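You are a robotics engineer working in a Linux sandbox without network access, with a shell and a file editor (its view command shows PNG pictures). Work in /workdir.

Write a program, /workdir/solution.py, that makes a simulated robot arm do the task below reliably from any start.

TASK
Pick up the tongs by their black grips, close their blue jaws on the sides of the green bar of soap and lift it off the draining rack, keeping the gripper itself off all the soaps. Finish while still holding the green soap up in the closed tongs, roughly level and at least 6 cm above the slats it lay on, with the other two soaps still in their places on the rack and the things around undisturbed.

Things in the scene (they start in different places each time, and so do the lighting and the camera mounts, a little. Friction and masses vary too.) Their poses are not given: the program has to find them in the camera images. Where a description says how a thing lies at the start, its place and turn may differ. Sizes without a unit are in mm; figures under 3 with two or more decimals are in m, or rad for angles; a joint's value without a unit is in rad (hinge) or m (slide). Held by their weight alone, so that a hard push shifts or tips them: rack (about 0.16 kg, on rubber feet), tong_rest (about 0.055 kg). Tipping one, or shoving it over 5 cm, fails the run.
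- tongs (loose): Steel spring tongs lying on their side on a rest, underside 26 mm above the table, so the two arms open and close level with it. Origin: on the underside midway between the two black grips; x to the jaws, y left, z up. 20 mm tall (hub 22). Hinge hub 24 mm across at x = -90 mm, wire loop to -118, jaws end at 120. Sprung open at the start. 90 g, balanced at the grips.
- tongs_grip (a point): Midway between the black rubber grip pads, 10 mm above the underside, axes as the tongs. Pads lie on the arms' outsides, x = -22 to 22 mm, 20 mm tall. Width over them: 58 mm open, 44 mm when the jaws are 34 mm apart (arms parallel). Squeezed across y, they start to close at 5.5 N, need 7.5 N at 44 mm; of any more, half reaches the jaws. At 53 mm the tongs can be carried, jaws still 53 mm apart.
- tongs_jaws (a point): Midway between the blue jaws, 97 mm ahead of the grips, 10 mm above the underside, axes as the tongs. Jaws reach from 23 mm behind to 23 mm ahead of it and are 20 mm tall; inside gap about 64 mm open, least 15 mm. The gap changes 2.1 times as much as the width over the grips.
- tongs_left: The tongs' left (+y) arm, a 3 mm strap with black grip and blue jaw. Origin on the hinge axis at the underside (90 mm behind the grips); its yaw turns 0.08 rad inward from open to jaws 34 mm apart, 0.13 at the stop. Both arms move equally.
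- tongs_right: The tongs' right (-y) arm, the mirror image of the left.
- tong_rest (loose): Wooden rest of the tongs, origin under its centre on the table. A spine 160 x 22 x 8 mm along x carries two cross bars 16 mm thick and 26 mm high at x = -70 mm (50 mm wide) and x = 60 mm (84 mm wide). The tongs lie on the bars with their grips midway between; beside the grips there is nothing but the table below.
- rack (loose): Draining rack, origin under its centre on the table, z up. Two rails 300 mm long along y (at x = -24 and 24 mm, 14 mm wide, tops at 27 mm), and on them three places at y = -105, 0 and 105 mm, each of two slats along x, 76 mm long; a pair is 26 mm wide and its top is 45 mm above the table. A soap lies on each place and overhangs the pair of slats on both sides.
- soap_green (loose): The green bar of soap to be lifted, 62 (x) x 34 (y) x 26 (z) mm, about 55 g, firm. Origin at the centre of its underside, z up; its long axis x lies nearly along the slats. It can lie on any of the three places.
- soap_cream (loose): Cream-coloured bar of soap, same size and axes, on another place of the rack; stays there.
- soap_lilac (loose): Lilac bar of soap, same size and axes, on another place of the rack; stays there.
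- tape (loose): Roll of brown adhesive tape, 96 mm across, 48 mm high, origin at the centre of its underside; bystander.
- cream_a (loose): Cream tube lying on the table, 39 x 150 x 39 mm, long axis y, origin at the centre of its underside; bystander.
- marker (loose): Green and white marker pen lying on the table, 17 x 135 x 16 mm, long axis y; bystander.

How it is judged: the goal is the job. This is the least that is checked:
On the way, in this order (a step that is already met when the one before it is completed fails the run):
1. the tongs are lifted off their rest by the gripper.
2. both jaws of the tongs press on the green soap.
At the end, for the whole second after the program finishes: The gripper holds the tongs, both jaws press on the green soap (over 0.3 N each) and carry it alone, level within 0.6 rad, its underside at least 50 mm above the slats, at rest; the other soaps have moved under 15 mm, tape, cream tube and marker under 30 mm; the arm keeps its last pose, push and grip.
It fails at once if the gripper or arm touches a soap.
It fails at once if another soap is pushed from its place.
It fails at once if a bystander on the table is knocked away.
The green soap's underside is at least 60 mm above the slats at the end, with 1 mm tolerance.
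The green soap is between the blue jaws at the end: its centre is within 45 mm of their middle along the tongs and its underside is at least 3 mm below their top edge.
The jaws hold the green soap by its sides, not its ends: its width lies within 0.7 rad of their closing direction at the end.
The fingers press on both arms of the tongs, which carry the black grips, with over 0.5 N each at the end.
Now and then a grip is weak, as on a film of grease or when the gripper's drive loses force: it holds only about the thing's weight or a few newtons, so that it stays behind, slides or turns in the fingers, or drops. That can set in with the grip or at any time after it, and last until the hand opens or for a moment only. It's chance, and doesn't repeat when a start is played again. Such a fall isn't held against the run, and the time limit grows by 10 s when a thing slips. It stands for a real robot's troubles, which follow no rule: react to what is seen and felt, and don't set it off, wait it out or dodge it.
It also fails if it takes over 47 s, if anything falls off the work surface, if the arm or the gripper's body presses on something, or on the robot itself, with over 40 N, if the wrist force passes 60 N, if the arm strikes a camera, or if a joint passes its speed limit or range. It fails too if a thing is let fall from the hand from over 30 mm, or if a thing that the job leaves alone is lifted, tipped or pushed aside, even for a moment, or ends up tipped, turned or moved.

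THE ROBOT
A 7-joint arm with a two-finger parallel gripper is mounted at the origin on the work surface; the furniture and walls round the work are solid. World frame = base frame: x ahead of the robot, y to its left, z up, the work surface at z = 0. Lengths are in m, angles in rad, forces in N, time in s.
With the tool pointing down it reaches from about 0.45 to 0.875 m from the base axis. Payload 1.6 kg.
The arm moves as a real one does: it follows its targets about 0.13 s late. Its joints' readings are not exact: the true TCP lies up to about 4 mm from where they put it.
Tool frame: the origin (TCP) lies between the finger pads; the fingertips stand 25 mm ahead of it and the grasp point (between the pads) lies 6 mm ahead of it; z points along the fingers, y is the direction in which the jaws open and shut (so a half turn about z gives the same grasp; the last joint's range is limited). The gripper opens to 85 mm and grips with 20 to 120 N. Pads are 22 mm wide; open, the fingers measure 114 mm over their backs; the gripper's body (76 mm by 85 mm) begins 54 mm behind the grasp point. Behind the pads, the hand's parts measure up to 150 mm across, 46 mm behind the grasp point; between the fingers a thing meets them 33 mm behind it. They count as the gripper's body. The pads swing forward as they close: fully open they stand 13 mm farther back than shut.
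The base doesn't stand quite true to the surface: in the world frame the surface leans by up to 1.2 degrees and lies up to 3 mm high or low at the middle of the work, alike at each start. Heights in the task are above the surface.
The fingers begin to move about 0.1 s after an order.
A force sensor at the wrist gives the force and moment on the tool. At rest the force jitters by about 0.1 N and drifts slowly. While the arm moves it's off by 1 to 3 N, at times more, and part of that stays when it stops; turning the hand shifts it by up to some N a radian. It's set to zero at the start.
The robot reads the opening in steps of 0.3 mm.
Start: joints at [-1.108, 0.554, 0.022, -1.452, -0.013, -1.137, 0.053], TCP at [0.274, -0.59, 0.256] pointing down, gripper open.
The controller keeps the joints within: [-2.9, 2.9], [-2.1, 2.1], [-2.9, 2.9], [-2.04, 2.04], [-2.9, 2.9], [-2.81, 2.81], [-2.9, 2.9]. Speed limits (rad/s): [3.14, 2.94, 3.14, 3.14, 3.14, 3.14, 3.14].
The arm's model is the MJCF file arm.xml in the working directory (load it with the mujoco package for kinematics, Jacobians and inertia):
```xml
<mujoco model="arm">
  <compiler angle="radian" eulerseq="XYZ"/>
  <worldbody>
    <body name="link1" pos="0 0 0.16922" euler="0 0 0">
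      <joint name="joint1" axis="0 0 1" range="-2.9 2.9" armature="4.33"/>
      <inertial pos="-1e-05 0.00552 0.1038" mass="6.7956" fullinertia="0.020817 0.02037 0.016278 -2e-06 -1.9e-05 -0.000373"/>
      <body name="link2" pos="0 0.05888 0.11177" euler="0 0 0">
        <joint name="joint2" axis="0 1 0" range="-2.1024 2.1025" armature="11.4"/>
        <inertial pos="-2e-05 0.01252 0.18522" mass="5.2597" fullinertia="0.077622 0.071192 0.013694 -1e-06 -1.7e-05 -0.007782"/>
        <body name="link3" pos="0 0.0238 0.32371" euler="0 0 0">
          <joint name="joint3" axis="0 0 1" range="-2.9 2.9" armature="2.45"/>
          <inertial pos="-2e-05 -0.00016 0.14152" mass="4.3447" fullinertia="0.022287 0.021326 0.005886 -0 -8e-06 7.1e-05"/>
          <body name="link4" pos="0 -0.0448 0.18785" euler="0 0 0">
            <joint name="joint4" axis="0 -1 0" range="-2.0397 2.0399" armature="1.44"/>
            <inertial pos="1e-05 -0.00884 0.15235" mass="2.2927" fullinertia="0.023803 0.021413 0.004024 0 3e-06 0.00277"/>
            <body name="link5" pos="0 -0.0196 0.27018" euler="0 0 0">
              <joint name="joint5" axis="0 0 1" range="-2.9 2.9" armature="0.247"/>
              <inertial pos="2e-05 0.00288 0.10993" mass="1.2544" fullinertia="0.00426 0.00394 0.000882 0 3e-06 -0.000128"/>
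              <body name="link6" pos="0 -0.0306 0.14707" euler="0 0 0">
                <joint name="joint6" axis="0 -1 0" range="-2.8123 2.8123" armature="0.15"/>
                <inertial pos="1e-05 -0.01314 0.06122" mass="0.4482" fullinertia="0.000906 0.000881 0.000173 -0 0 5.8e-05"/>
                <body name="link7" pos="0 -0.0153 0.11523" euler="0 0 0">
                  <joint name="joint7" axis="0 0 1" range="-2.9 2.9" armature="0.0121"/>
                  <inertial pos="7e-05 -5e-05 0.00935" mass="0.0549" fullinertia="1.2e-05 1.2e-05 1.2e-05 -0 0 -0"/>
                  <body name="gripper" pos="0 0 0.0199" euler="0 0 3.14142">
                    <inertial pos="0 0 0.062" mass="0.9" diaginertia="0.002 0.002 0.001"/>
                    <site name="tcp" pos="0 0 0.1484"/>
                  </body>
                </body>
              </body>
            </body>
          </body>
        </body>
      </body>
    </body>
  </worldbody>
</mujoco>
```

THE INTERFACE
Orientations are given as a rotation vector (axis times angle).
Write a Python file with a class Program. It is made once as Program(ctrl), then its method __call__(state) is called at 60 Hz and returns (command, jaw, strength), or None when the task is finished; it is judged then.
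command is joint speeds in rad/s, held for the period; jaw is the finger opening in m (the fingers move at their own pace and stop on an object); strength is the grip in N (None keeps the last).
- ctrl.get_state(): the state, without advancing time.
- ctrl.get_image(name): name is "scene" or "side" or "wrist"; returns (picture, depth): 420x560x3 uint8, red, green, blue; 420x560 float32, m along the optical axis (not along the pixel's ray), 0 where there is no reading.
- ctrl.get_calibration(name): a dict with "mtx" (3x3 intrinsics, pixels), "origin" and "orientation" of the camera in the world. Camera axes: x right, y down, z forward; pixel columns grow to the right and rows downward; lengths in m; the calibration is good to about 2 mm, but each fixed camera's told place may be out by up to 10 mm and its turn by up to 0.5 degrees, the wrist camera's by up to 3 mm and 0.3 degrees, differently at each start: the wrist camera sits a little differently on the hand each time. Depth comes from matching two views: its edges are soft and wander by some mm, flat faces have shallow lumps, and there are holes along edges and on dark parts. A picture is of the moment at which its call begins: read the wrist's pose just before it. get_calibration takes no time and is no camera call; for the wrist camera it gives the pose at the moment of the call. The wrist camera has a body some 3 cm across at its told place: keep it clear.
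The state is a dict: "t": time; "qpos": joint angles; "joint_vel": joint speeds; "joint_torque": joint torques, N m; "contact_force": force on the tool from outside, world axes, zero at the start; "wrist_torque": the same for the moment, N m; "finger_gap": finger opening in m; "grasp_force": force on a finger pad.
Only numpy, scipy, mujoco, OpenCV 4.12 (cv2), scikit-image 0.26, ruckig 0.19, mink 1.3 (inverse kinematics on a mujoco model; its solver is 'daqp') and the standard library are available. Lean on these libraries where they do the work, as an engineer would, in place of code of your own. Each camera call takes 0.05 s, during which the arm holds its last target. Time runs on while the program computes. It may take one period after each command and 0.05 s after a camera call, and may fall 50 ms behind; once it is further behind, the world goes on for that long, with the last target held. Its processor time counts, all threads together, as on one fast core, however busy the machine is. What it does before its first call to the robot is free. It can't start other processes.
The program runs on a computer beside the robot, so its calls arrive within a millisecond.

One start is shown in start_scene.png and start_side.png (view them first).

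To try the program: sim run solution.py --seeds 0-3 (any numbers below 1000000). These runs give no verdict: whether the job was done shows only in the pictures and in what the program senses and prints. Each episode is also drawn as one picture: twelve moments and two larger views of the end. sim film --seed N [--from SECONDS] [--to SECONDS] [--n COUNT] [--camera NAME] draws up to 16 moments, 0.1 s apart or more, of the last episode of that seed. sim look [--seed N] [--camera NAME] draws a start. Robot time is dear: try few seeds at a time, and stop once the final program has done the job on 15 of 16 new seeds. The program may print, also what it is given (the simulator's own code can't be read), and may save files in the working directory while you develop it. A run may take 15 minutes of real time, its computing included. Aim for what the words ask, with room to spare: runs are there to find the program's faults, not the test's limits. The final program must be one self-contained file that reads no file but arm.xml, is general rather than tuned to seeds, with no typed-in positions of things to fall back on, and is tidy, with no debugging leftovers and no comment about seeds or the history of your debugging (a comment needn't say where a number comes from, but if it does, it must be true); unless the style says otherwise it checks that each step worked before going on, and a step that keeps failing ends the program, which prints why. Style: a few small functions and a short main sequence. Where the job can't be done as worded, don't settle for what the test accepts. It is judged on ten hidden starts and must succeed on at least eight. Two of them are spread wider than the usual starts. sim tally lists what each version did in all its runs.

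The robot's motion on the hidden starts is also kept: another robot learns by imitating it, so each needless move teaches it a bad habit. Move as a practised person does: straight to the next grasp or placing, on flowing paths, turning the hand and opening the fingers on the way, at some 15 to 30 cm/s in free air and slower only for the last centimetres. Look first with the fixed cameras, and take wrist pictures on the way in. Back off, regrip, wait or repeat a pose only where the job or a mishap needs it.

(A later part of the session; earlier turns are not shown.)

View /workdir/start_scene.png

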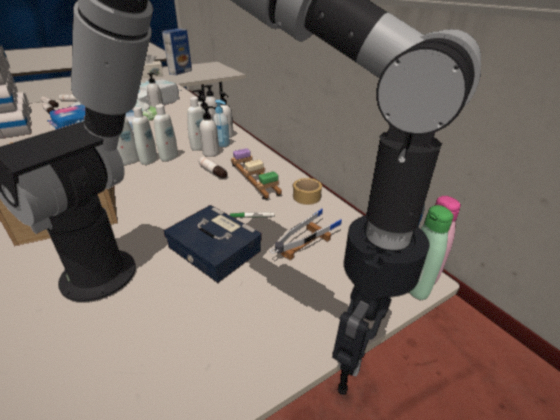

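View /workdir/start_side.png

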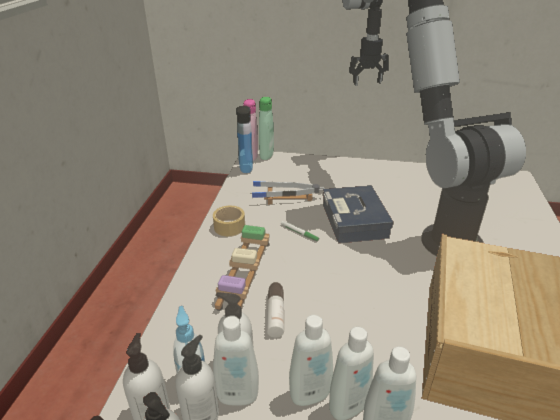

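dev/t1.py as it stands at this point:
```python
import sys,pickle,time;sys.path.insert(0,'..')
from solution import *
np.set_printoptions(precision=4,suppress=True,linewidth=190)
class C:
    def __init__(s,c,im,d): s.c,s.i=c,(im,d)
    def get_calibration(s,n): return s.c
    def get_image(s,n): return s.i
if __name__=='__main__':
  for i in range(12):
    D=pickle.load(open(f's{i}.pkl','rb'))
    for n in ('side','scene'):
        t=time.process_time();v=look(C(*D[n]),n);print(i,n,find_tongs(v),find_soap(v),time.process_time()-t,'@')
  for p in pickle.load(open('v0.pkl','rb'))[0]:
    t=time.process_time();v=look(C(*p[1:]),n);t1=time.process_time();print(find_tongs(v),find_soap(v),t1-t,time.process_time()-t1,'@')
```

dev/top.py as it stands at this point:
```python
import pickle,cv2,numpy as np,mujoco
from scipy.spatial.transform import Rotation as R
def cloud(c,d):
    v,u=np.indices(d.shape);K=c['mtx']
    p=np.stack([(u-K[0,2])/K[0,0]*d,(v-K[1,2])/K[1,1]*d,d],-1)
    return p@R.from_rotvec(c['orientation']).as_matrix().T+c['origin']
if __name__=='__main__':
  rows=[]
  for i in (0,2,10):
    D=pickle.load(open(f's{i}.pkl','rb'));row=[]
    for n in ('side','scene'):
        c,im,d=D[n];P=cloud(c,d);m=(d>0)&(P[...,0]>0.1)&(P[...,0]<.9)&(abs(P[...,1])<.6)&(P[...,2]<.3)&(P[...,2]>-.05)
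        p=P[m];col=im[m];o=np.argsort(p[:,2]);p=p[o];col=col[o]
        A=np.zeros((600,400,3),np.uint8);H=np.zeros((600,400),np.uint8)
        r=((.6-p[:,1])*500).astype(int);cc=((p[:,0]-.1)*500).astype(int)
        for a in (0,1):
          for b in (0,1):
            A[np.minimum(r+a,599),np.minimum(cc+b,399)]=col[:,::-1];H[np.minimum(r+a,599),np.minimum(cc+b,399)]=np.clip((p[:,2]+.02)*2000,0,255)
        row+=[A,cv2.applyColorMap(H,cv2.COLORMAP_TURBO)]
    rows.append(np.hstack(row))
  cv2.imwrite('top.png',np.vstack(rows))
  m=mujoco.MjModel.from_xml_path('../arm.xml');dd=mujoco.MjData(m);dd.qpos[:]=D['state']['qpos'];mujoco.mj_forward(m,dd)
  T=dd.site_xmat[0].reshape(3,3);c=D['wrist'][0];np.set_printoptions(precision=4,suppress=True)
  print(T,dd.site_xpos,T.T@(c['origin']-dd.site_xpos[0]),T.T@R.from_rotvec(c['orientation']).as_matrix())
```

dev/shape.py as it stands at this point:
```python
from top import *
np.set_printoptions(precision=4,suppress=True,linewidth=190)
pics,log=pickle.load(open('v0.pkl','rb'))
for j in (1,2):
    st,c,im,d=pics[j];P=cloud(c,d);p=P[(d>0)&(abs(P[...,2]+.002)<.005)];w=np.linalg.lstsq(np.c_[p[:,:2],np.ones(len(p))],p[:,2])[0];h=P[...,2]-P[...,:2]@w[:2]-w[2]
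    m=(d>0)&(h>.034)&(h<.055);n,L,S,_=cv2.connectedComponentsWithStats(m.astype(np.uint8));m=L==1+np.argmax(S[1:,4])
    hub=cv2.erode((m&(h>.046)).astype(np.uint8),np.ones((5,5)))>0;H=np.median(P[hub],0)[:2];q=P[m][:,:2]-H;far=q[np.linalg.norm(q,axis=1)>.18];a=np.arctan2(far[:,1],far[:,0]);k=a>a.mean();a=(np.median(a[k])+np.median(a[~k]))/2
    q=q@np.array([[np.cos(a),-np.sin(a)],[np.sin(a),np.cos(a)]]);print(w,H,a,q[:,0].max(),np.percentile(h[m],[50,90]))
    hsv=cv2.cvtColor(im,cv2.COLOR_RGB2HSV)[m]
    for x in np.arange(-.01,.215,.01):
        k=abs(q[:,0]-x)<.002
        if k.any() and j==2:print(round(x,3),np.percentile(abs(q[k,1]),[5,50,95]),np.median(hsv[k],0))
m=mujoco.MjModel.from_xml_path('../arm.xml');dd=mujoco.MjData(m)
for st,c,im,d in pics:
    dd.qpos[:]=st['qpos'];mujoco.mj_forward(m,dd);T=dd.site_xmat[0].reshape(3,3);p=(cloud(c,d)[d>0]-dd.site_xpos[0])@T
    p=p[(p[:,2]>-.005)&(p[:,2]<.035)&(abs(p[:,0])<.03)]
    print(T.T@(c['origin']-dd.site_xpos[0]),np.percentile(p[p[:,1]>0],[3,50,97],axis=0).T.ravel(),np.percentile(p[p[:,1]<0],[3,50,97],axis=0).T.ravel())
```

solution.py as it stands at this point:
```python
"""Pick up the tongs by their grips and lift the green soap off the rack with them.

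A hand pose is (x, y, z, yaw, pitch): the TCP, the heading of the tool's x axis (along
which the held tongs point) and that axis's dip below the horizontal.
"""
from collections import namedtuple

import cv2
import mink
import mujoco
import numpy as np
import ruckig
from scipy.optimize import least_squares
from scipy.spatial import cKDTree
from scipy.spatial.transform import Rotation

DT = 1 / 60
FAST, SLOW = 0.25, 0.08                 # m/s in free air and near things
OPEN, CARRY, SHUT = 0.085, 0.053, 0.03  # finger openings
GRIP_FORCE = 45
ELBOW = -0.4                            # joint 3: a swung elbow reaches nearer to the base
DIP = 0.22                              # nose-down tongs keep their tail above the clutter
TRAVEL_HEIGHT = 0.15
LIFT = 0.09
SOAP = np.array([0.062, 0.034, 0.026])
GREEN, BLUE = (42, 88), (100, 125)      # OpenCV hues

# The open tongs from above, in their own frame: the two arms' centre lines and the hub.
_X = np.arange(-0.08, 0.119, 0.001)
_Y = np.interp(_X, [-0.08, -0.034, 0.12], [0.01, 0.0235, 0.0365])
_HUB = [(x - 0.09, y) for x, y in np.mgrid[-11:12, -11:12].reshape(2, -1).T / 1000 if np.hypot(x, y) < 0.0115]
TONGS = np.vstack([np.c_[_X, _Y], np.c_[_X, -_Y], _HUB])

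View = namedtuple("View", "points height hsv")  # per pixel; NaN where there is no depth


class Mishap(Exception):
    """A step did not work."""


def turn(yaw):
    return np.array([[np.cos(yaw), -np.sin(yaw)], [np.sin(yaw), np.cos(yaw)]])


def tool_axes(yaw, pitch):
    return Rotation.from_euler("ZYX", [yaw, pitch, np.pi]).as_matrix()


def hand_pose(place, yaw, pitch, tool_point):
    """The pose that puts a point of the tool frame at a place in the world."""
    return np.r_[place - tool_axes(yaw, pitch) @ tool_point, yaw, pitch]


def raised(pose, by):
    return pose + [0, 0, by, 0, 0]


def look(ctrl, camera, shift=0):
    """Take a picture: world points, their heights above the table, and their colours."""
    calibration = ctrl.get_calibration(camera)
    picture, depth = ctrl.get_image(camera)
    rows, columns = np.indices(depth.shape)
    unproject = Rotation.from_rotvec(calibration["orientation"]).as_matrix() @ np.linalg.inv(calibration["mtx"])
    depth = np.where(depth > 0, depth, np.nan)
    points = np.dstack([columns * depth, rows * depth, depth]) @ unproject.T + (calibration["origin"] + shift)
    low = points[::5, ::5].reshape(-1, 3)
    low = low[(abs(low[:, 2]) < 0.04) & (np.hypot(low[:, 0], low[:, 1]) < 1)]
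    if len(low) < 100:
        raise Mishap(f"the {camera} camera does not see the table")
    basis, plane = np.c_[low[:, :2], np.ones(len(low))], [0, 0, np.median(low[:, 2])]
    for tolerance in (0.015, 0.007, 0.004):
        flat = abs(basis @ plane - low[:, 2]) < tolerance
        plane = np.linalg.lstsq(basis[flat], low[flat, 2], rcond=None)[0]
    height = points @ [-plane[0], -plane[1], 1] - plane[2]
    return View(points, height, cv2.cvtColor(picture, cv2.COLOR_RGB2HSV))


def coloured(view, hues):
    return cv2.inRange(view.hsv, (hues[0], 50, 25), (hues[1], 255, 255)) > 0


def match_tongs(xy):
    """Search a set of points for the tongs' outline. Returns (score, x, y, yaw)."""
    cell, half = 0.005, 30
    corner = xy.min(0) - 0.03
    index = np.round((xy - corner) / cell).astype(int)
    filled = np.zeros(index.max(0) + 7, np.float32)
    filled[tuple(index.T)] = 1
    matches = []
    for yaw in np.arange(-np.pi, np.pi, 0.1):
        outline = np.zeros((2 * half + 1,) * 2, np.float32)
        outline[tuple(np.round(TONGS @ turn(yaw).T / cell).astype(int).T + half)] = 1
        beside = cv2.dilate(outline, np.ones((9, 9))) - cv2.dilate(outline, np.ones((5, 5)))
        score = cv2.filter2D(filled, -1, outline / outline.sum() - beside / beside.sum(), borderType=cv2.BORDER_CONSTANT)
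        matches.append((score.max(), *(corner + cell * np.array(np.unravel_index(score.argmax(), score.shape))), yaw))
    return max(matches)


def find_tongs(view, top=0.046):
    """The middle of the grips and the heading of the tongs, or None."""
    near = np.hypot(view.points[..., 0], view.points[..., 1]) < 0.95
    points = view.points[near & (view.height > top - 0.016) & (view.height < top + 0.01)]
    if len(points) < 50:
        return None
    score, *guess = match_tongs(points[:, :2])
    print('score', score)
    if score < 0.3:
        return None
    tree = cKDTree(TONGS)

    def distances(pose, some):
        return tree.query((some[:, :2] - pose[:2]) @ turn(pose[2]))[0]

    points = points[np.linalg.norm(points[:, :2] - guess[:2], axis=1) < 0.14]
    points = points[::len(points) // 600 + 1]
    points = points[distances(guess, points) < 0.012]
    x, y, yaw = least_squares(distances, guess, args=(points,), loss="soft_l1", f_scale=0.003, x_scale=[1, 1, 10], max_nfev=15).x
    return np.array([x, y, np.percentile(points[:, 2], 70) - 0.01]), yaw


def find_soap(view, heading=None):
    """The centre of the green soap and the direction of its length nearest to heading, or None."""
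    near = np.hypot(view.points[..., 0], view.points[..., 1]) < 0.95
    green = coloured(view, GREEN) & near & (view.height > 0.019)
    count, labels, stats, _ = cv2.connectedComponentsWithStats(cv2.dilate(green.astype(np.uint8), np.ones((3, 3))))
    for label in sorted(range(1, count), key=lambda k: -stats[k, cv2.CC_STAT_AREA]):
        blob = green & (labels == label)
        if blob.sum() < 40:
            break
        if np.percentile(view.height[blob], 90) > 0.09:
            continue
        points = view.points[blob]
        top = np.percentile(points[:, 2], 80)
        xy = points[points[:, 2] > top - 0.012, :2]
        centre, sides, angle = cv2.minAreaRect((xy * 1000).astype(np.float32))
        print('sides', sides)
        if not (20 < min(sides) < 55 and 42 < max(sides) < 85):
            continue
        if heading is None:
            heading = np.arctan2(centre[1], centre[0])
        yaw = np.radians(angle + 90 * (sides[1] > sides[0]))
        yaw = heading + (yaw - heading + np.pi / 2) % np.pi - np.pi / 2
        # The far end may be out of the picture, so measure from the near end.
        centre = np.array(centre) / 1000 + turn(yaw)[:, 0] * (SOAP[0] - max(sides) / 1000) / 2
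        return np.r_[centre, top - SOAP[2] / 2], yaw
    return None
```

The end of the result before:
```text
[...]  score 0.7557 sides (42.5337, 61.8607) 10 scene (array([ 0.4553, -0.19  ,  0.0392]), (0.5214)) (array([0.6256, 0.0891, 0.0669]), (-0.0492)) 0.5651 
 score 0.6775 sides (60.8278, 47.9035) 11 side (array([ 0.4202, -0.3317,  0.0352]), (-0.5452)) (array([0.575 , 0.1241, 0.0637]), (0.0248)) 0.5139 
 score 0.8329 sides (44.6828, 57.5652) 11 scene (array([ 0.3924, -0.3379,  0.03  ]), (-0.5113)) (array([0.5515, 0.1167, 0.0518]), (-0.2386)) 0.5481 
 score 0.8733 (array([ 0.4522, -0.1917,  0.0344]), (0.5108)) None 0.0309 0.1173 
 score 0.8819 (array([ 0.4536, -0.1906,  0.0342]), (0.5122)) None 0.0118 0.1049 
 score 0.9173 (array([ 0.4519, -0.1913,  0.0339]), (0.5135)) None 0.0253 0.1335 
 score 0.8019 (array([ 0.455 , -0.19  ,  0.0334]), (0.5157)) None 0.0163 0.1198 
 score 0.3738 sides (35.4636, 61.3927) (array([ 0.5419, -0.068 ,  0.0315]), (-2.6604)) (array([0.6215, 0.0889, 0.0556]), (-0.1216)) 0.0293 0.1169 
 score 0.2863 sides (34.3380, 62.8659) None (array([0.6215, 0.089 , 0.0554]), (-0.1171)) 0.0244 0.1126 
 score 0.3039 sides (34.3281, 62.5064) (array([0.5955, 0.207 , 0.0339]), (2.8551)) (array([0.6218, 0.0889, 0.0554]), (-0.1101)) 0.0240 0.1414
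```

```bash
cd /workdir; python - <<'E'
s=open('solution.py').read()
s=s[:s.index('def match_tongs')]
s=s.replace("DIP = 0.22 ","DIP = 0.25 ").replace("    depth = np.where(depth > 0, depth, np.nan)\n","    depth = cv2.medianBlur(depth, 3)\n    depth[depth == 0] = np.nan\n")
s=s.replace("GREEN, BLUE","GRIPS = np.array([0, 0, 0.006])         # where the held grips lie in the tool frame\nJAWS = GRIPS + [0.097, 0, 0]\nGREEN, BLUE")
s+='''def match_tongs(xy, yaws):
    """Search a set of points for the tongs' outline. Returns (score, x, y, yaw)."""
    cell, half = 0.005, 30
    corner = xy.min(0) - 0.03
    index = np.round((xy - corner) / cell).astype(int)
    filled = np.zeros(index.max(0) + 7, np.float32)
    filled[tuple(index.T)] = 1
    matches = []
    for yaw in yaws:
        outline = np.zeros((2 * half + 1,) * 2, np.float32)
        outline[tuple(np.round(TONGS @ turn(yaw).T / cell).astype(int).T + half)] = 1
        beside = cv2.dilate(outline, np.ones((9, 9))) - cv2.dilate(outline, np.ones((5, 5)))
        kernel = outline / outline.sum() - beside / beside.sum()
        _, score, _, best = cv2.minMaxLoc(cv2.filter2D(filled, -1, kernel, borderType=cv2.BORDER_CONSTANT))
        matches.append((score, *(corner + cell * np.flip(best)), yaw))
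    return max(matches)


def find_tongs(view, heading=None, top=0.046):
    """The middle of the grips and the heading of the tongs, or None."""
    near = np.hypot(view.points[..., 0], view.points[..., 1]) < 0.95
    points = view.points[near & (view.height > top - 0.016) & (view.height < top + 0.01)]
    if len(points) < 50:
        return None
    yaws = np.arange(-np.pi, np.pi, 0.1) if heading is None else heading + np.linspace(-0.16, 0.16, 5)
    score, *guess = match_tongs(points[:, :2], yaws)
    if score < 0.48:
        return None
    tree = cKDTree(TONGS)

    def distances(pose, some):
        return tree.query((some[:, :2] - pose[:2]) @ turn(pose[2]))[0]

    points = points[np.linalg.norm(points[:, :2] - guess[:2], axis=1) < 0.14]
    points = points[::len(points) // 800 + 1]
    points = points[distances(guess, points) < 0.01]
    x, y, yaw = least_squares(distances, guess, args=(points,), loss="soft_l1", f_scale=0.003,
                              x_scale=[1, 1, 10], max_nfev=12).x
    return np.array([x, y, np.percentile(points[:, 2], 70) - 0.01]), yaw


def find_soap(view):
    """The centre of the green soap and the heading of its length away from the base, or None."""
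    near = np.hypot(view.points[..., 0], view.points[..., 1]) < 0.95
    green = coloured(view, GREEN) & near & (view.height > 0.019)
    count, labels, stats, _ = cv2.connectedComponentsWithStats(cv2.dilate(green.astype(np.uint8), np.ones((3, 3))))
    for label in sorted(range(1, count), key=lambda k: -stats[k, cv2.CC_STAT_AREA]):
        blob = green & (labels == label)
        if blob.sum() < 40:
            break
        if np.percentile(view.height[blob], 90) > 0.09:
            continue
        points = view.points[blob][::blob.sum() // 1500 + 1]
        top = np.percentile(points[:, 2], 80)
        xy = points[points[:, 2] > top - 0.012, :2]
        yaws = np.arctan2(xy[0, 1], xy[0, 0]) + np.arange(-np.pi / 2, np.pi / 2, 0.015)
        right, left = np.percentile(xy @ [-np.sin(yaws), np.cos(yaws)], [2, 98], axis=0)
        k = np.argmin(left - right)
        rear, front = np.percentile(xy @ turn(yaws[k])[:, 0], [1, 99])
        if 0.02 < left[k] - right[k] < 0.05 and 0.04 < front - rear < 0.08:
            # The far end may be out of the picture, so measure from the near end.
            centre = turn(yaws[k]) @ [rear + 0.48 * SOAP[0], (left[k] + right[k]) / 2]
            return np.r_[centre, top - SOAP[2] / 2], yaws[k]
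    return None


class Arm:
    """Turns hand goals into smooth joint speeds."""

    def __init__(self, model, qpos):
        self.target = mink.Configuration(model, qpos)
        self.measured = mink.Configuration(model, qpos)
        self.hand = mink.FrameTask("tcp", "site", 1, 0.3)
        self.elbow = mink.PostureTask(model, [0, 0, 0.002, 0, 0, 0, 0], gain=0.3)
        self.limits = [mink.ConfigurationLimit(model, gain=0.1, min_distance_from_limits=0.015),
                       mink.VelocityLimit(model, {f"joint{i}": 2.2 for i in range(1, 8)})]
        self.planner, self.plan, self.next = ruckig.Ruckig(6, DT), ruckig.InputParameter(6), ruckig.OutputParameter(6)
        place, axes = self.tool(qpos)
        self.plan.current_position = [*place, np.arctan2(axes[1, 0], axes[0, 0]), 0, qpos[2]]
        self.plan.max_acceleration = [0.9, 0.9, 0.9, 4, 2.5, 2]
        self.plan.max_jerk = [7, 7, 7, 30, 20, 15]
        self.aim(self.pose, FAST)

    @property
    def pose(self):
        return np.array(self.plan.current_position[:5])

    def tool(self, qpos):
        """The tool's place and axes at the given joint angles."""
        self.measured.update(qpos)
        frame = self.measured.get_transform_frame_to_world("tcp", "site")
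        return frame.translation(), frame.rotation().as_matrix()

    def aim(self, pose, speed):
        self.plan.target_position = [*pose, ELBOW]
        self.plan.max_velocity = [speed, speed, speed, 1.3, 0.7, 0.6]

    def step(self):
        self.planner.update(self.plan, self.next)
        self.next.pass_to_input(self.plan)
        self.hand.set_target(mink.SE3.from_rotation_and_translation(
            mink.SO3.from_matrix(tool_axes(*self.pose[3:])), self.pose[:3]))
        self.elbow.set_target(np.full(7, self.plan.current_position[5]))
        speeds = mink.solve_ik(self.target, [self.hand, self.elbow], DT, "daqp", 1e-7, limits=self.limits)
        self.target.integrate_inplace(speeds, DT)
        return speeds


class Program:
    def __init__(self, ctrl):
        cv2.setNumThreads(1)
        model = mujoco.MjModel.from_xml_path("arm.xml")
        self.ctrl, self.state = ctrl, ctrl.get_state()
        self.arm = Arm(model, self.state["qpos"])
        self.jaw = OPEN
        self.camera_shift = np.zeros(3)
        self.steps = self.job()

    def __call__(self, state):
        self.state = state
        try:
            next(self.steps)
        except StopIteration:
            return None
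        except Mishap as mishap:
            print("Giving up:", mishap)
            return None
        return self.arm.step(), self.jaw, GRIP_FORCE

    def job(self):
        self.align_wrist_camera()
        tongs, soap = self.survey(find_tongs, "tongs"), self.survey(find_soap, "green soap")
        yield from self.take_tongs(*tongs)
        yield from self.take_soap(*soap)
        print("Holding the green soap up in the tongs.")

    def take_tongs(self, place, yaw):
        yield from self.move(raised(hand_pose(place, yaw, 0, GRIPS), 0.14), blend=0.04)
        place, yaw = expect(find_tongs(self.wrist_view()[0], yaw), "the tongs are not under the hand")
        grasp = hand_pose(place, yaw, 0, GRIPS)
        yield from self.move(raised(grasp, 0.045), blend=0.012)
        yield from self.move(grasp, SLOW)
        self.jaw = CARRY
        yield from self.wait(0.45)
        yield from self.move(raised(grasp, 0.1), blend=0.04)

    def take_soap(self, place, yaw):
        yield from self.move(raised(hand_pose(place, yaw, 0, JAWS - [0.02, 0, 0]), 0.09), blend=0.003)
        view, local = self.wrist_view()
        jaws = expect(find_jaws(view, local), "the tongs are not straight in the hand")
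        place, yaw = expect(find_soap(view), "the green soap is not under the jaws")
        pinch = raised(hand_pose(place, yaw, DIP, jaws), 0.0025)
        yield from self.move(raised(pinch, 0.035), blend=0.008)
        yield from self.move(pinch, SLOW)
        for self.jaw in np.linspace(CARRY, 0.041, 24):
            yield
        self.jaw = SHUT
        yield from self.wait(0.25)
        yield from self.move(raised(pinch, LIFT), 0.15)
        yield from self.wait(0.2)
        view, local = self.wrist_view()
        find_jaws(view, local)

    def move(self, pose, speed=FAST, blend=0.0003):
        """Head for a pose; the next move takes over within the blend distance of it."""
        self.arm.aim(pose, speed)
        while np.linalg.norm((self.arm.pose - pose) * [1, 1, 1, 0.1, 0.1]) > blend:
            yield

    def wait(self, seconds):
        for _ in range(round(seconds / DT)):
            yield

    def survey(self, find, name):
        """Find a thing with the fixed cameras."""
        for camera in ("side", "scene"):
            found = find(look(self.ctrl, camera))
            if found:
                return found
        raise Mishap(f"the fixed cameras do not see the {name}")

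    def wrist_view(self):
        """A wrist picture, and its points in the tool frame."""
        place, axes = self.arm.tool(self.ctrl.get_state()["qpos"])
        view = look(self.ctrl, "wrist", axes @ self.camera_shift)
        return view, (view.points - place) @ axes

    def align_wrist_camera(self):
        """Remove the wrist camera's sideways error: the pads lie evenly about the tool's axis."""
        local = self.wrist_view()[1]
        y = local[(abs(local[..., 0]) < 0.02) & (abs(local[..., 2]) < 0.012), 1]
        self.camera_shift[1] = -(np.percentile(y[y > 0], 20) + np.percentile(y[y < 0], 80)) / 2
'''
s=s.replace('''class Arm:''','''def find_jaws(view, local):
    """The middle of the held tongs' jaws in the tool frame, or None."""
    blue = local[coloured(view, BLUE) & (abs(local - JAWS) < [0.045, 0.05, 0.035]).all(-1)]
    sides = blue[blue[:, 1] > 0], blue[blue[:, 1] < 0]
    if min(map(len, sides)) < 30:
        return None
    rear, middle, top = np.mean([[np.percentile(s[:, 0], 2), np.median(s[:, 1]), np.percentile(s[:, 2], 15)]
                                 for s in sides], axis=0)
    return np.array([rear + 0.023, middle, top + 0.01])


class Arm:''').replace('''def turn(''','''def expect(result, complaint):
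    if result is None:
        raise Mishap(complaint)
    return result


def turn(''').replace('''    return View(points, height''','''    if camera != "wrist":
        points[..., 2] = height  # from afar the table is a better datum than the calibration
    return View(points, height''')
open('solution.py','w').write(s)
E
cat > dev/wrap.py <<'E'

import pickle, time
np.set_printoptions(precision=4,suppress=True,linewidth=170)
_P=Program; _cur=[None]
def _trace(name):
    f=globals()[name]
    def g(*a,**k):
        r=f(*a,**k); print(round(_cur[0].state['t'],2),name,None if r is None else np.hstack([r] if np.isscalar(r) else r)); return r
    globals()[name]=g
for _n in [n for n in list(globals()) if n.startswith('find_')]: _trace(_n)
class _C:
    def __init__(s,c): s.c=c;s.pics=[];s.get_state=c.get_state;s.get_calibration=c.get_calibration
    def get_image(s,n):
        st,cal=s.c.get_state(),s.c.get_calibration(n);r=s.c.get_image(n);s.pics.append((n,st,cal,*r));return r
class Program(_P):
    def __init__(s,c):
        _cur[0]=s;s.log=[];super().__init__(_C(c))
    def fault(s,st,r): return r
    def __call__(s,st):
        r=super().__call__(st);s.log.append((st,s.arm.pose,s.jaw,s.arm.target.q))
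        if r is None:
            fn='dev/run_%d.pkl'%(time.time()*1000%1e8)
            print('end gap %.4f force %.1f'%(st['finger_gap'],st['grasp_force']),'shift',s.camera_shift[1].round(4),'q3,q4 min',np.min([l[3] for l in s.log],0)[2:4],fn)
            pickle.dump((s.ctrl.pics,s.log),open(fn,'wb'))
            return None
        return s.fault(st,r)
E
cat > dev/go.sh <<'E'
cd /workdir; cat solution.py dev/wrap.py $2 > dev/traced.py; sim run dev/traced.py --seeds $1
E
cd dev;  python t1.py | sed -E 's/np.float64//g; s/(\.[0-9]{4})[0-9]+/\1/g'; sh go.sh 0-1
```

```text
0 side (array([ 0.4662, -0.3917,  0.0282]), (-0.2984)) (array([0.5146, 0.0831, 0.0568]), (-0.2693)) 0.3281 @
0 scene None (array([0.5157, 0.0752, 0.0575]), (-0.0830)) 0.1943 @
1 side (array([ 0.5126, -0.1967,  0.0304]), (-0.3136)) (array([0.5932, 0.2498, 0.0579]), (0.1073)) 0.2934 @
1 scene (array([ 0.5167, -0.1899,  0.0308]), (-0.3102)) (array([0.5951, 0.2598, 0.056 ]), (0.2118)) 0.2903 @
2 side (array([ 0.5816, -0.2185,  0.0286]), (-0.0294)) (array([ 0.6629, -0.0239,  0.0587]), (-0.0276)) 0.3095 @
2 scene (array([ 0.5796, -0.2173,  0.0305]), (-0.0182)) (array([ 0.6629, -0.0218,  0.0579]), (-0.1074)) 0.2959 @
3 side (array([ 0.5217, -0.2471,  0.0285]), (0.2291)) (array([0.589 , 0.2131, 0.0549]), (-0.3746)) 0.3795 @
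3 scene (array([ 0.5002, -0.2526,  0.0314]), (0.2179)) (array([0.5706, 0.2052, 0.0591]), (-0.2685)) 0.3052 @
4 side (array([ 0.4289, -0.2882,  0.0307]), (0.1637)) (array([0.578 , 0.0719, 0.0567]), (-0.1052)) 0.3126 @
4 scene (array([ 0.4221, -0.294 ,  0.0318]), (0.1632)) (array([0.573 , 0.0716, 0.0573]), (-0.1812)) 0.2189 @
5 side (array([ 0.4644, -0.3641,  0.0302]), (0.0827)) (array([0.5799, 0.2744, 0.0565]), (-0.2524)) 0.3012 @
5 scene (array([ 0.4494, -0.3593,  0.0322]), (0.0738)) (array([0.5693, 0.2736, 0.0593]), (-0.2543)) 0.3390 @
6 side (array([ 0.4716, -0.2215,  0.0292]), (0.4729)) (array([0.5558, 0.2137, 0.0583]), (-0.0645)) 0.2684 @
6 scene (array([ 0.4756, -0.2255,  0.0308]), (0.4844)) (array([0.5529, 0.2023, 0.0582]), (-0.6304)) 0.2654 @
7 side (array([ 0.5875, -0.1893,  0.0292]), (0.0896)) (array([0.5054, 0.0762, 0.0587]), (-0.1924)) 0.3965 @
7 scene (array([ 0.5783, -0.1945,  0.0303]), (0.0918)) (array([0.4982, 0.0688, 0.0579]), (-0.0872)) 0.1699 @
8 side (array([ 0.4516, -0.3058,  0.0297]), (-0.1171)) (array([0.642 , 0.2455, 0.0567]), (0.1630)) 0.3164 @
8 scene (array([ 0.4344, -0.3123,  0.0313]), (-0.1103)) (array([0.6334, 0.2339, 0.0578]), (0.1650)) 0.2989 @
9 side (array([ 0.4863, -0.2238,  0.0291]), (0.5633)) (array([0.4863, 0.2671, 0.0594]), (0.0303)) 0.3794 @
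9 scene (array([ 0.4986, -0.2142,  0.0292]), (0.5869)) (array([0.4915, 0.2761, 0.0567]), (0.0910)) 0.3423 @
10 side (array([ 0.4603, -0.1803,  0.0287]), (0.5189)) (array([0.62  , 0.1013, 0.0584]), (0.0909)) 0.2987 @
10 scene (array([ 0.4544, -0.1897,  0.0302]), (0.5211)) (array([0.6256, 0.0863, 0.0587]), (0.0085)) 0.3076 @
11 side (array([ 0.4212, -0.3333,  0.0292]), (-0.5423)) (array([0.574 , 0.1269, 0.058 ]), (-0.3565)) 0.3151 @
11 scene (array([ 0.3921, -0.3375,  0.032 ]), (-0.5115)) (array([0.5515, 0.1177, 0.0567]), (-0.3380)) 0.3413 @
(array([ 0.4522, -0.1916,  0.0354]), (0.5123)) None 0.0256 0.1175 @
(array([ 0.4526, -0.1916,  0.0356]), (0.5142)) None 0.0219 0.1302 @
(array([ 0.452 , -0.1914,  0.0356]), (0.5116)) None 0.0247 0.1279 @
(array([ 0.4555, -0.1897,  0.0356]), (0.5151)) None 0.0212 0.1170 @
None (array([0.6217, 0.0876, 0.059 ]), (-0.1114)) 0.0174 0.1181 @
None (array([0.6228, 0.0893, 0.059 ]), (-0.1028)) 0.0262 0.0949 @
None (array([0.6226, 0.0892, 0.059 ]), (-0.1026)) 0.0248 0.1251 @
seed 0: ran (10.34 s, 0.46 s of it while the program computed)
  peaks (forces smoothed over 0.04 s; joint_speed as a share of its limit): {'wrist_N': 9.82, 'joint_speed': 0.29}
  printed:
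    0.0 find_tongs [ 0.4654 -0.3917  0.0282 -0.2981]
    0.0 find_soap [ 0.5142  0.0837  0.0577 -0.2817]
    1.51 find_tongs [ 0.4671 -0.3927  0.0362 -0.2598]
    6.09 find_jaws [ 0.0953 -0.0002  0.0072]
    6.09 find_soap [ 0.5172  0.0817  0.0598 -0.1693]
    8.99 find_jaws [ 0.0952 -0.0002  0.0097]
    Holding the green soap up in the tongs.
    end gap 0.0424 force 45.7 shift -0.0009 q3,q4 min [-0.4007 -2.0054] dev/run_16257682.pkl
seed 1: ran (10.57 s, 0.12 s of it while the program computed)
  peaks (forces smoothed over 0.04 s; joint_speed as a share of its limit): {'wrist_N': 8.49, 'joint_speed': 0.23}
  printed:
    0.0 find_tongs [ 0.5128 -0.197   0.0303 -0.3075]
    0.0 find_soap [0.5921 0.2541 0.0578 0.0452]
    1.94 find_tongs [ 0.5128 -0.1886  0.0353 -0.3015]
    6.33 find_jaws [0.096  0.     0.0069]
    6.33 find_soap [0.5932 0.2578 0.0578 0.1372]
    9.22 find_jaws [0.0959 0.0002 0.0093]
    Holding the green soap up in the tongs.
    end gap 0.0424 force 45.7 shift 0.0021 q3,q4 min [-0.401  -1.8383] dev/run_16258577.pkl
seed 0 drawn, picture: /workdir/pics/film_15_0.png
seed 1 drawn, picture: /workdir/pics/film_15_1.png
2 run
```

View /workdir/pics/film_15_0.png

```bash
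cd /workdir/dev; cat > show.py <<'E'
import sys
from top import *
np.set_printoptions(precision=3,suppress=True,linewidth=190)
pics,log=pickle.load(open(f'run_{sys.argv[1]}.pkl','rb'))
T=[cv2.putText(p[3][...,::-1].copy(),'%.2f'%p[1]['t'],(5,20),0,.7,(0,0,255),2) for p in pics][:12]
while len(T)%3:T.append(T[0]*0)
cv2.imwrite('w.png',np.vstack([np.hstack(T[i:i+3]) for i in range(0,len(T),3)]))
m=mujoco.MjModel.from_xml_path('../arm.xml');dd=mujoco.MjData(m);J=np.zeros((3,7))
a,b,n=map(float,sys.argv[2:5])
for st,p,j,q in log[::int(n)]:
    dd.qpos[:]=st['qpos'];mujoco.mj_forward(m,dd);mujoco.mj_jacSite(m,dd,J,None,0)
    if a<=st['t']<=b:print('%.2f'%st['t'],dd.site_xpos[0],'v%.2f j%.3f g%.4f f%.1f'%(np.linalg.norm(J@st['joint_vel']),j,st['finger_gap'],st['grasp_force']),st['contact_force'].round(1),st['wrist_torque'].round(2))
E
python show.py 16257682 0 11 5
```

View /workdir/dev/w.png

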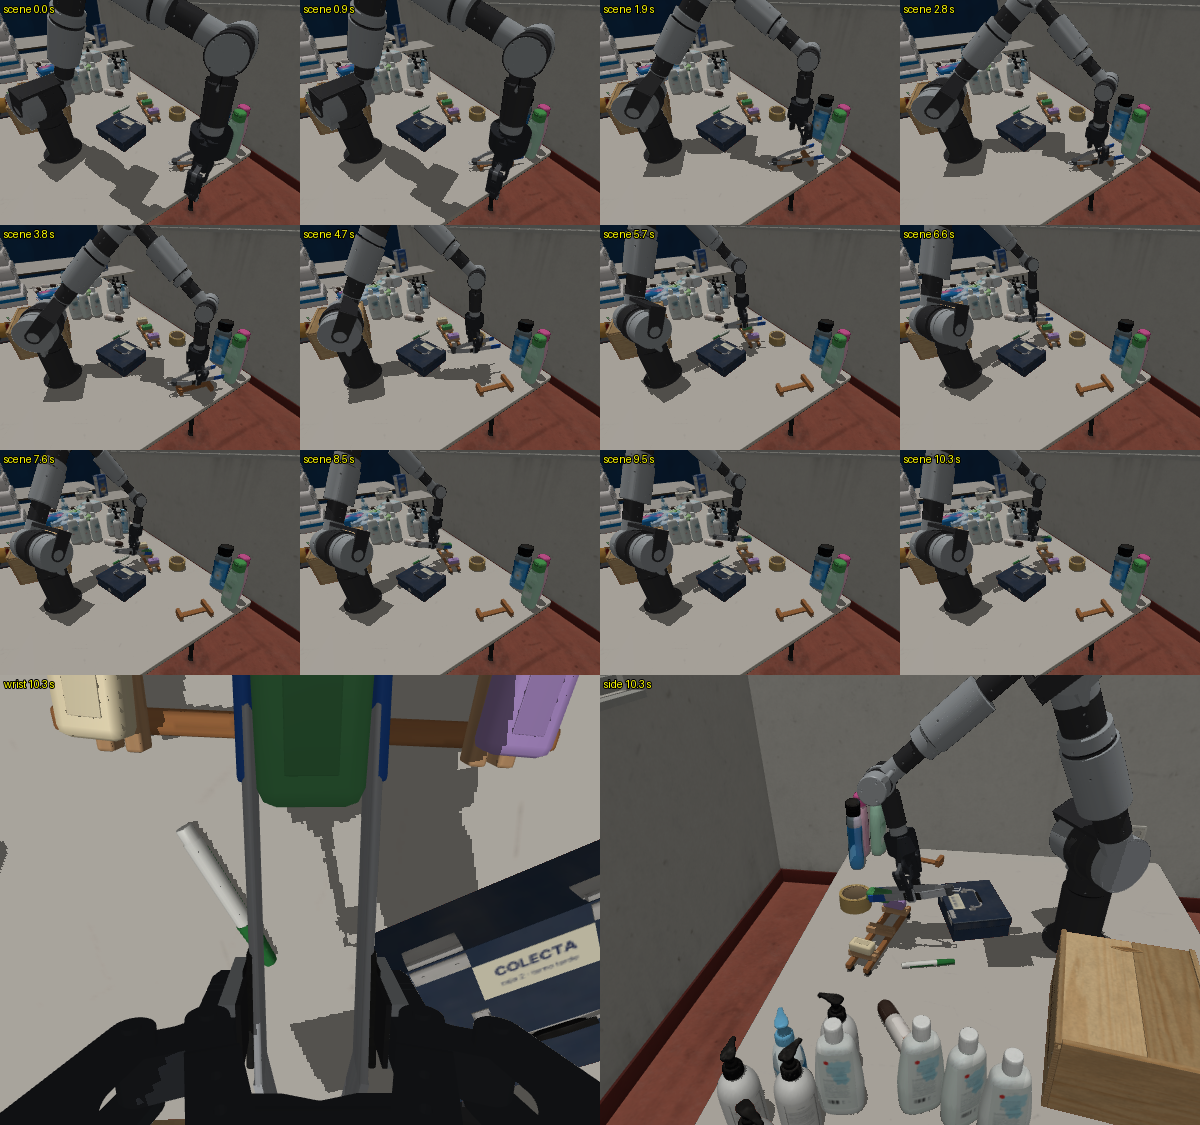

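```text
0.00 [ 0.274 -0.589  0.255] v0.00 j0.085 g0.0853 f0.0 [0. 0. 0.] [-0. -0. -0.]
0.69 [ 0.274 -0.589  0.255] v0.00 j0.085 g0.0853 f0.0 [-0.2  0.   0.1] [0.01 0.   0.01]
0.78 [ 0.274 -0.589  0.255] v0.02 j0.085 g0.0850 f0.0 [-1.1 -0.1  0.6] [-0.02  0.04 -0.  ]
0.86 [ 0.276 -0.587  0.252] v0.10 j0.085 g0.0850 f0.0 [-0.3 -2.3  0.3] [-0.06  0.06 -0.01]
0.94 [ 0.284 -0.579  0.247] v0.20 j0.085 g0.0850 f0.0 [-2.1 -2.1 -1.1] [-0.06  0.07  0.  ]
1.02 [ 0.298 -0.565  0.24 ] v0.29 j0.085 g0.0850 f0.0 [ 1.2  0.8 -0. ] [-0.04  0.06  0.  ]
1.11 [ 0.316 -0.546  0.234] v0.35 j0.085 g0.0850 f0.0 [-1.3  0.8 -0.5] [-0.    0.07  0.01]
1.19 [ 0.337 -0.526  0.228] v0.36 j0.085 g0.0850 f0.0 [-1.2 -0.1 -0.3] [0.   0.06 0.  ]
1.27 [ 0.357 -0.505  0.221] v0.36 j0.085 g0.0850 f0.0 [-3.6  0.  -0.1] [0.   0.09 0.01]
1.36 [ 0.377 -0.484  0.214] v0.36 j0.085 g0.0850 f0.0 [-3.   3.6 -2. ] [-0.    0.11  0.01]
1.44 [ 0.397 -0.463  0.207] v0.36 j0.085 g0.0850 f0.0 [-3.1 -2.4 -0.4] [-0.    0.11  0.02]
1.57 [ 0.428 -0.43   0.196] v0.31 j0.085 g0.0850 f0.0 [-3.8  1.4 -0.6] [0.08 0.05 0.03]
1.66 [ 0.441 -0.416  0.19 ] v0.20 j0.085 g0.0850 f0.0 [-4.  -0.6  0.7] [-0.01  0.17  0.03]
1.74 [ 0.452 -0.405  0.185] v0.20 j0.085 g0.0850 f0.0 [-3.9 -0.   0.7] [-0.    0.13  0.03]
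1.82 [ 0.461 -0.396  0.175] v0.19 j0.085 g0.0850 f0.0 [-4.3 -0.   1. ] [0.01 0.12 0.03]
1.91 [ 0.467 -0.392  0.16 ] v0.22 j0.085 g0.0850 f0.0 [-3.7 -1.2  0.8] [-0.    0.13  0.03]
1.99 [ 0.468 -0.391  0.14 ] v0.25 j0.085 g0.0850 f0.0 [-4.5 -0.3  0.2] [-0.03  0.17  0.04]
2.08 [ 0.468 -0.391  0.12 ] v0.23 j0.085 g0.0850 f0.0 [-5.2 -1.3 -0.8] [-0.03  0.18  0.04]
2.16 [ 0.468 -0.391  0.104] v0.17 j0.085 g0.0850 f0.0 [-5.9 -0.9 -1.5] [-0.04  0.17  0.03]
2.24 [ 0.468 -0.391  0.093] v0.09 j0.085 g0.0850 f0.0 [-4.8 -1.7 -0.6] [-0.04  0.18  0.04]
2.33 [ 0.468 -0.391  0.088] v0.03 j0.085 g0.0850 f0.0 [-5.  -0.6 -0.3] [-0.05  0.17  0.03]
2.41 [ 0.468 -0.392  0.087] v0.02 j0.085 g0.0850 f0.0 [-4.9 -1.1 -0.3] [-0.04  0.19  0.04]
2.49 [ 0.468 -0.393  0.084] v0.06 j0.085 g0.0850 f0.0 [-5.7 -1.3 -0.3] [-0.05  0.18  0.04]
2.58 [ 0.468 -0.393  0.078] v0.09 j0.085 g0.0850 f0.0 [-5.5 -1.4  0.5] [-0.04  0.17  0.03]
2.66 [ 0.468 -0.393  0.07 ] v0.09 j0.085 g0.0850 f0.0 [-5.  -1.1 -0.2] [-0.04  0.19  0.03]
2.74 [ 0.467 -0.393  0.063] v0.09 j0.085 g0.0850 f0.0 [-4.8 -0.1 -1.4] [-0.04  0.19  0.04]
2.83 [ 0.467 -0.393  0.056] v0.08 j0.085 g0.0850 f0.0 [-5.4 -0.7  0.2] [-0.04  0.18  0.04]
2.91 [ 0.467 -0.393  0.049] v0.07 j0.085 g0.0850 f0.0 [-4.5 -1.7 -0.5] [-0.04  0.17  0.04]
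2.99 [ 0.467 -0.393  0.044] v0.04 j0.053 g0.0850 f0.0 [-5.3 -1.9 -0.5] [-0.04  0.18  0.04]
3.08 [ 0.467 -0.393  0.042] v0.01 j0.053 g0.0795 f0.0 [-4.7 -0.8 -0.4] [-0.04  0.16  0.03]
3.16 [ 0.467 -0.393  0.042] v0.00 j0.053 g0.0682 f0.0 [-4.9 -1.2 -0.6] [-0.04  0.16  0.03]
3.24 [ 0.468 -0.393  0.043] v0.03 j0.053 g0.0562 f7.3 [-5.1 -1.8 14.9] [-0.11  0.16  0.02]
3.33 [ 0.468 -0.394  0.043] v0.00 j0.053 g0.0531 f5.8 [-5.  -1.4  1.4] [-0.09  0.2   0.03]
3.41 [ 0.468 -0.394  0.043] v0.00 j0.053 g0.0531 f6.0 [-5.2 -1.3  2. ] [-0.05  0.18  0.02]
3.49 [ 0.468 -0.394  0.043] v0.00 j0.053 g0.0531 f6.0 [-5.1 -1.2  2.1] [-0.07  0.19  0.03]
3.58 [ 0.468 -0.393  0.043] v0.02 j0.053 g0.0531 f5.6 [-5.  -1.6 -1.5] [-0.05  0.18  0.04]
3.66 [ 0.467 -0.393  0.047] v0.08 j0.053 g0.0531 f5.6 [-5.8 -1.5 -2.8] [-0.04  0.18  0.04]
3.74 [ 0.466 -0.393  0.057] v0.16 j0.053 g0.0531 f5.6 [-5.7 -1.6 -2.5] [-0.02  0.21  0.04]
3.83 [ 0.466 -0.393  0.074] v0.23 j0.053 g0.0531 f5.6 [-3.4 -1.5 -1.3] [-0.03  0.18  0.03]
3.91 [ 0.466 -0.394  0.095] v0.25 j0.053 g0.0531 f5.6 [-3.9 -1.1 -1.9] [-0.04  0.18  0.03]
3.99 [ 0.467 -0.394  0.115] v0.22 j0.053 g0.0531 f5.6 [-5.4 -0.2  0.6] [-0.07  0.18  0.04]
4.08 [ 0.466 -0.391  0.131] v0.17 j0.053 g0.0531 f5.6 [-4.2 -2.9  1.1] [-0.11  0.18  0.04]
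4.16 [ 0.466 -0.384  0.14 ] v0.15 j0.053 g0.0531 f5.6 [-4.7 -4.7 -0.7] [-0.12  0.18  0.04]
4.24 [ 0.464 -0.368  0.143] v0.21 j0.053 g0.0531 f5.6 [-4.7 -2.8  0.2] [-0.09  0.19  0.04]
4.33 [ 0.463 -0.349  0.143] v0.25 j0.053 g0.0531 f5.6 [-6.2 -1.4 -0.7] [-0.06  0.2   0.04]
4.41 [ 0.462 -0.328  0.144] v0.25 j0.053 g0.0531 f5.6 [-6.6  0.3 -0.7] [-0.04  0.19  0.04]
4.49 [ 0.461 -0.307  0.144] v0.25 j0.053 g0.0531 f5.6 [-4.7 -0.1 -1.7] [-0.05  0.17  0.03]
4.58 [ 0.46  -0.286  0.145] v0.25 j0.053 g0.0531 f5.6 [-5.  -0.8 -1.9] [-0.04  0.17  0.04]
4.66 [ 0.459 -0.265  0.145] v0.25 j0.053 g0.0531 f5.6 [-4.3 -2.4 -1.5] [-0.04  0.18  0.04]
4.74 [ 0.458 -0.245  0.146] v0.25 j0.053 g0.0531 f5.6 [-4.6 -2.6 -0.4] [-0.06  0.18  0.04]
4.83 [ 0.458 -0.224  0.146] v0.25 j0.053 g0.0531 f5.6 [-4.6 -1.3 -2.3] [-0.04  0.17  0.04]
4.91 [ 0.457 -0.203  0.147] v0.25 j0.053 g0.0531 f5.6 [-3.8 -1.8 -0.5] [-0.05  0.18  0.04]
4.99 [ 0.456 -0.182  0.147] v0.25 j0.053 g0.0531 f5.6 [-3.3 -1.2 -0.8] [-0.04  0.17  0.04]
5.08 [ 0.455 -0.161  0.148] v0.25 j0.053 g0.0531 f5.6 [-5.2 -2.4 -2.9] [-0.05  0.18  0.03]
5.16 [ 0.454 -0.14   0.148] v0.25 j0.053 g0.0531 f5.6 [-7.2 -2.6 -3.7] [-0.05  0.19  0.03]
5.24 [ 0.453 -0.12   0.149] v0.25 j0.053 g0.0531 f5.6 [-4.3 -3.2 -0.5] [-0.05  0.18  0.04]
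5.33 [ 0.452 -0.099  0.149] v0.25 j0.053 g0.0531 f5.6 [-5.6 -1.2 -2.5] [-0.04  0.19  0.04]
5.41 [ 0.451 -0.078  0.149] v0.25 j0.053 g0.0531 f5.6 [-6.2  0.2 -2.8] [-0.04  0.17  0.03]
5.49 [ 0.45  -0.057  0.15 ] v0.25 j0.053 g0.0531 f5.6 [-5.7 -2.3  0.3] [-0.06  0.18  0.03]
5.58 [ 0.449 -0.036  0.15 ] v0.25 j0.053 g0.0531 f5.6 [-6.  -1.2  0.4] [-0.04  0.17  0.04]
5.66 [ 0.448 -0.016  0.151] v0.25 j0.053 g0.0531 f5.6 [-4.5 -0.6 -0.3] [-0.05  0.17  0.04]
5.74 [0.447 0.005 0.151] v0.25 j0.053 g0.0531 f5.6 [-4.4 -2.2  0.6] [-0.04  0.18  0.04]
5.83 [0.446 0.026 0.152] v0.25 j0.053 g0.0531 f5.6 [-4.1 -2.6 -0.2] [-0.03  0.15  0.03]
5.91 [0.444 0.047 0.152] v0.25 j0.053 g0.0531 f5.6 [-4.2 -2.2 -0.4] [-0.04  0.18  0.04]
5.99 [0.443 0.067 0.153] v0.23 j0.053 g0.0531 f5.6 [-3.4  0.2 -0.1] [-0.    0.18  0.04]
6.08 [0.442 0.084 0.154] v0.18 j0.053 g0.0531 f5.6 [-5.1  0.9 -0.4] [0.03 0.18 0.04]
6.21 [0.441 0.101 0.154] v0.06 j0.053 g0.0531 f5.6 [-5.7 -1.1 -0.7] [0.   0.17 0.03]
6.29 [0.44  0.104 0.154] v0.02 j0.053 g0.0531 f5.6 [-5.5 -1.1 -0.6] [0.   0.17 0.04]
6.38 [0.439 0.104 0.153] v0.03 j0.053 g0.0531 f5.6 [-4.7 -0.9 -0.8] [-0.01  0.16  0.04]
6.46 [0.438 0.104 0.15 ] v0.05 j0.053 g0.0531 f5.6 [-5.6 -1.2 -1.1] [-0.03  0.18  0.05]
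6.54 [0.436 0.103 0.147] v0.05 j0.053 g0.0531 f5.6 [-6.4 -2.2 -0.4] [-0.05  0.15  0.05]
6.62 [0.435 0.102 0.143] v0.05 j0.053 g0.0531 f5.6 [-5.9 -1.3  0. ] [-0.05  0.11  0.05]
6.71 [0.433 0.1   0.139] v0.06 j0.053 g0.0531 f5.6 [-3.8 -1.3  1. ] [-0.06  0.06  0.05]
6.79 [0.432 0.099 0.135] v0.06 j0.053 g0.0531 f5.6 [-5.5 -2.1 -0.2] [-0.07  0.02  0.06]
6.88 [0.431 0.098 0.131] v0.06 j0.053 g0.0531 f5.6 [-4.9 -1.7  1.5] [-0.08  0.01  0.07]
6.96 [0.43  0.098 0.125] v0.07 j0.053 g0.0531 f5.6 [-5.6 -2.   0.8] [-0.08 -0.03  0.07]
7.04 [0.43  0.098 0.12 ] v0.07 j0.053 g0.0531 f5.6 [-5.4 -2.   0.9] [-0.07 -0.01  0.06]
7.12 [0.43  0.098 0.113] v0.08 j0.053 g0.0531 f5.6 [-6.  -0.9  1.6] [-0.06 -0.    0.06]
7.21 [0.43  0.098 0.107] v0.08 j0.053 g0.0531 f5.6 [-5.8 -1.1  0.6] [-0.07  0.    0.07]
7.29 [0.429 0.098 0.1  ] v0.08 j0.053 g0.0531 f5.6 [-6.2 -1.9 -0.3] [-0.08 -0.    0.07]
7.38 [0.429 0.097 0.095] v0.04 j0.051 g0.0531 f5.6 [-5.2 -1.4 -0.1] [-0.08 -0.01  0.06]
7.46 [0.428 0.097 0.093] v0.01 j0.048 g0.0522 f5.7 [-5.6 -1.5 -0.1] [-0.09 -0.01  0.07]
7.54 [0.428 0.097 0.093] v0.00 j0.046 g0.0497 f6.8 [-5.1 -1.2  0.3] [-0.07 -0.01  0.06]
7.62 [0.429 0.097 0.093] v0.00 j0.043 g0.0470 f7.5 [-5.3 -1.4 -0. ] [-0.08 -0.02  0.06]
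7.71 [0.429 0.097 0.093] v0.00 j0.030 g0.0445 f8.0 [-5.2 -1.5  0.2] [-0.11 -0.02  0.03]
7.79 [0.429 0.097 0.093] v0.00 j0.030 g0.0424 f41.5 [-5.2 -1.2  0.7] [-0.07  0.02  0.05]
7.88 [0.429 0.097 0.093] v0.00 j0.030 g0.0424 f45.5 [-4.9 -1.4  0.5] [-0.1  -0.04  0.06]
7.96 [0.429 0.097 0.093] v0.00 j0.030 g0.0424 f45.5 [-5.  -1.5  0.4] [-0.08 -0.04  0.06]
8.04 [0.429 0.097 0.093] v0.00 j0.030 g0.0424 f45.6 [-5.  -1.4  0.3] [-0.09 -0.04  0.06]
8.12 [0.429 0.097 0.093] v0.01 j0.030 g0.0424 f45.6 [-5.5 -1.4 -0.2] [-0.08  0.    0.06]
8.21 [0.428 0.097 0.096] v0.06 j0.030 g0.0424 f45.7 [-6.6 -0.8 -0.5] [-0.06  0.01  0.06]
8.29 [0.427 0.096 0.103] v0.12 j0.030 g0.0424 f45.7 [-4.8 -1.7 -1.6] [-0.09  0.04  0.07]
8.38 [0.428 0.096 0.115] v0.16 j0.030 g0.0424 f45.7 [-6.2 -3.1 -0.6] [-0.08  0.04  0.07]
8.46 [0.429 0.097 0.128] v0.16 j0.030 g0.0424 f45.7 [-6.4 -1.6  0.2] [-0.08  0.01  0.06]
8.54 [0.429 0.097 0.142] v0.15 j0.030 g0.0424 f45.7 [-5.4 -1.4 -0.8] [-0.07  0.03  0.06]
8.62 [0.429 0.097 0.154] v0.15 j0.030 g0.0424 f45.7 [-5.6 -3.5 -1.4] [-0.08  0.04  0.07]
8.71 [0.429 0.097 0.166] v0.14 j0.030 g0.0424 f45.7 [-5.6 -2.9  1.1] [-0.08  0.03  0.07]
8.79 [0.429 0.097 0.176] v0.10 j0.030 g0.0424 f45.7 [-4.5 -1.5  0.2] [-0.07  0.04  0.06]
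8.88 [0.429 0.097 0.182] v0.04 j0.030 g0.0424 f45.7 [-5.8 -1.5 -0.5] [-0.06  0.04  0.07]
8.96 [0.429 0.097 0.184] v0.01 j0.030 g0.0424 f45.7 [-5.7 -2.1 -0.4] [-0.09  0.03  0.07]
```

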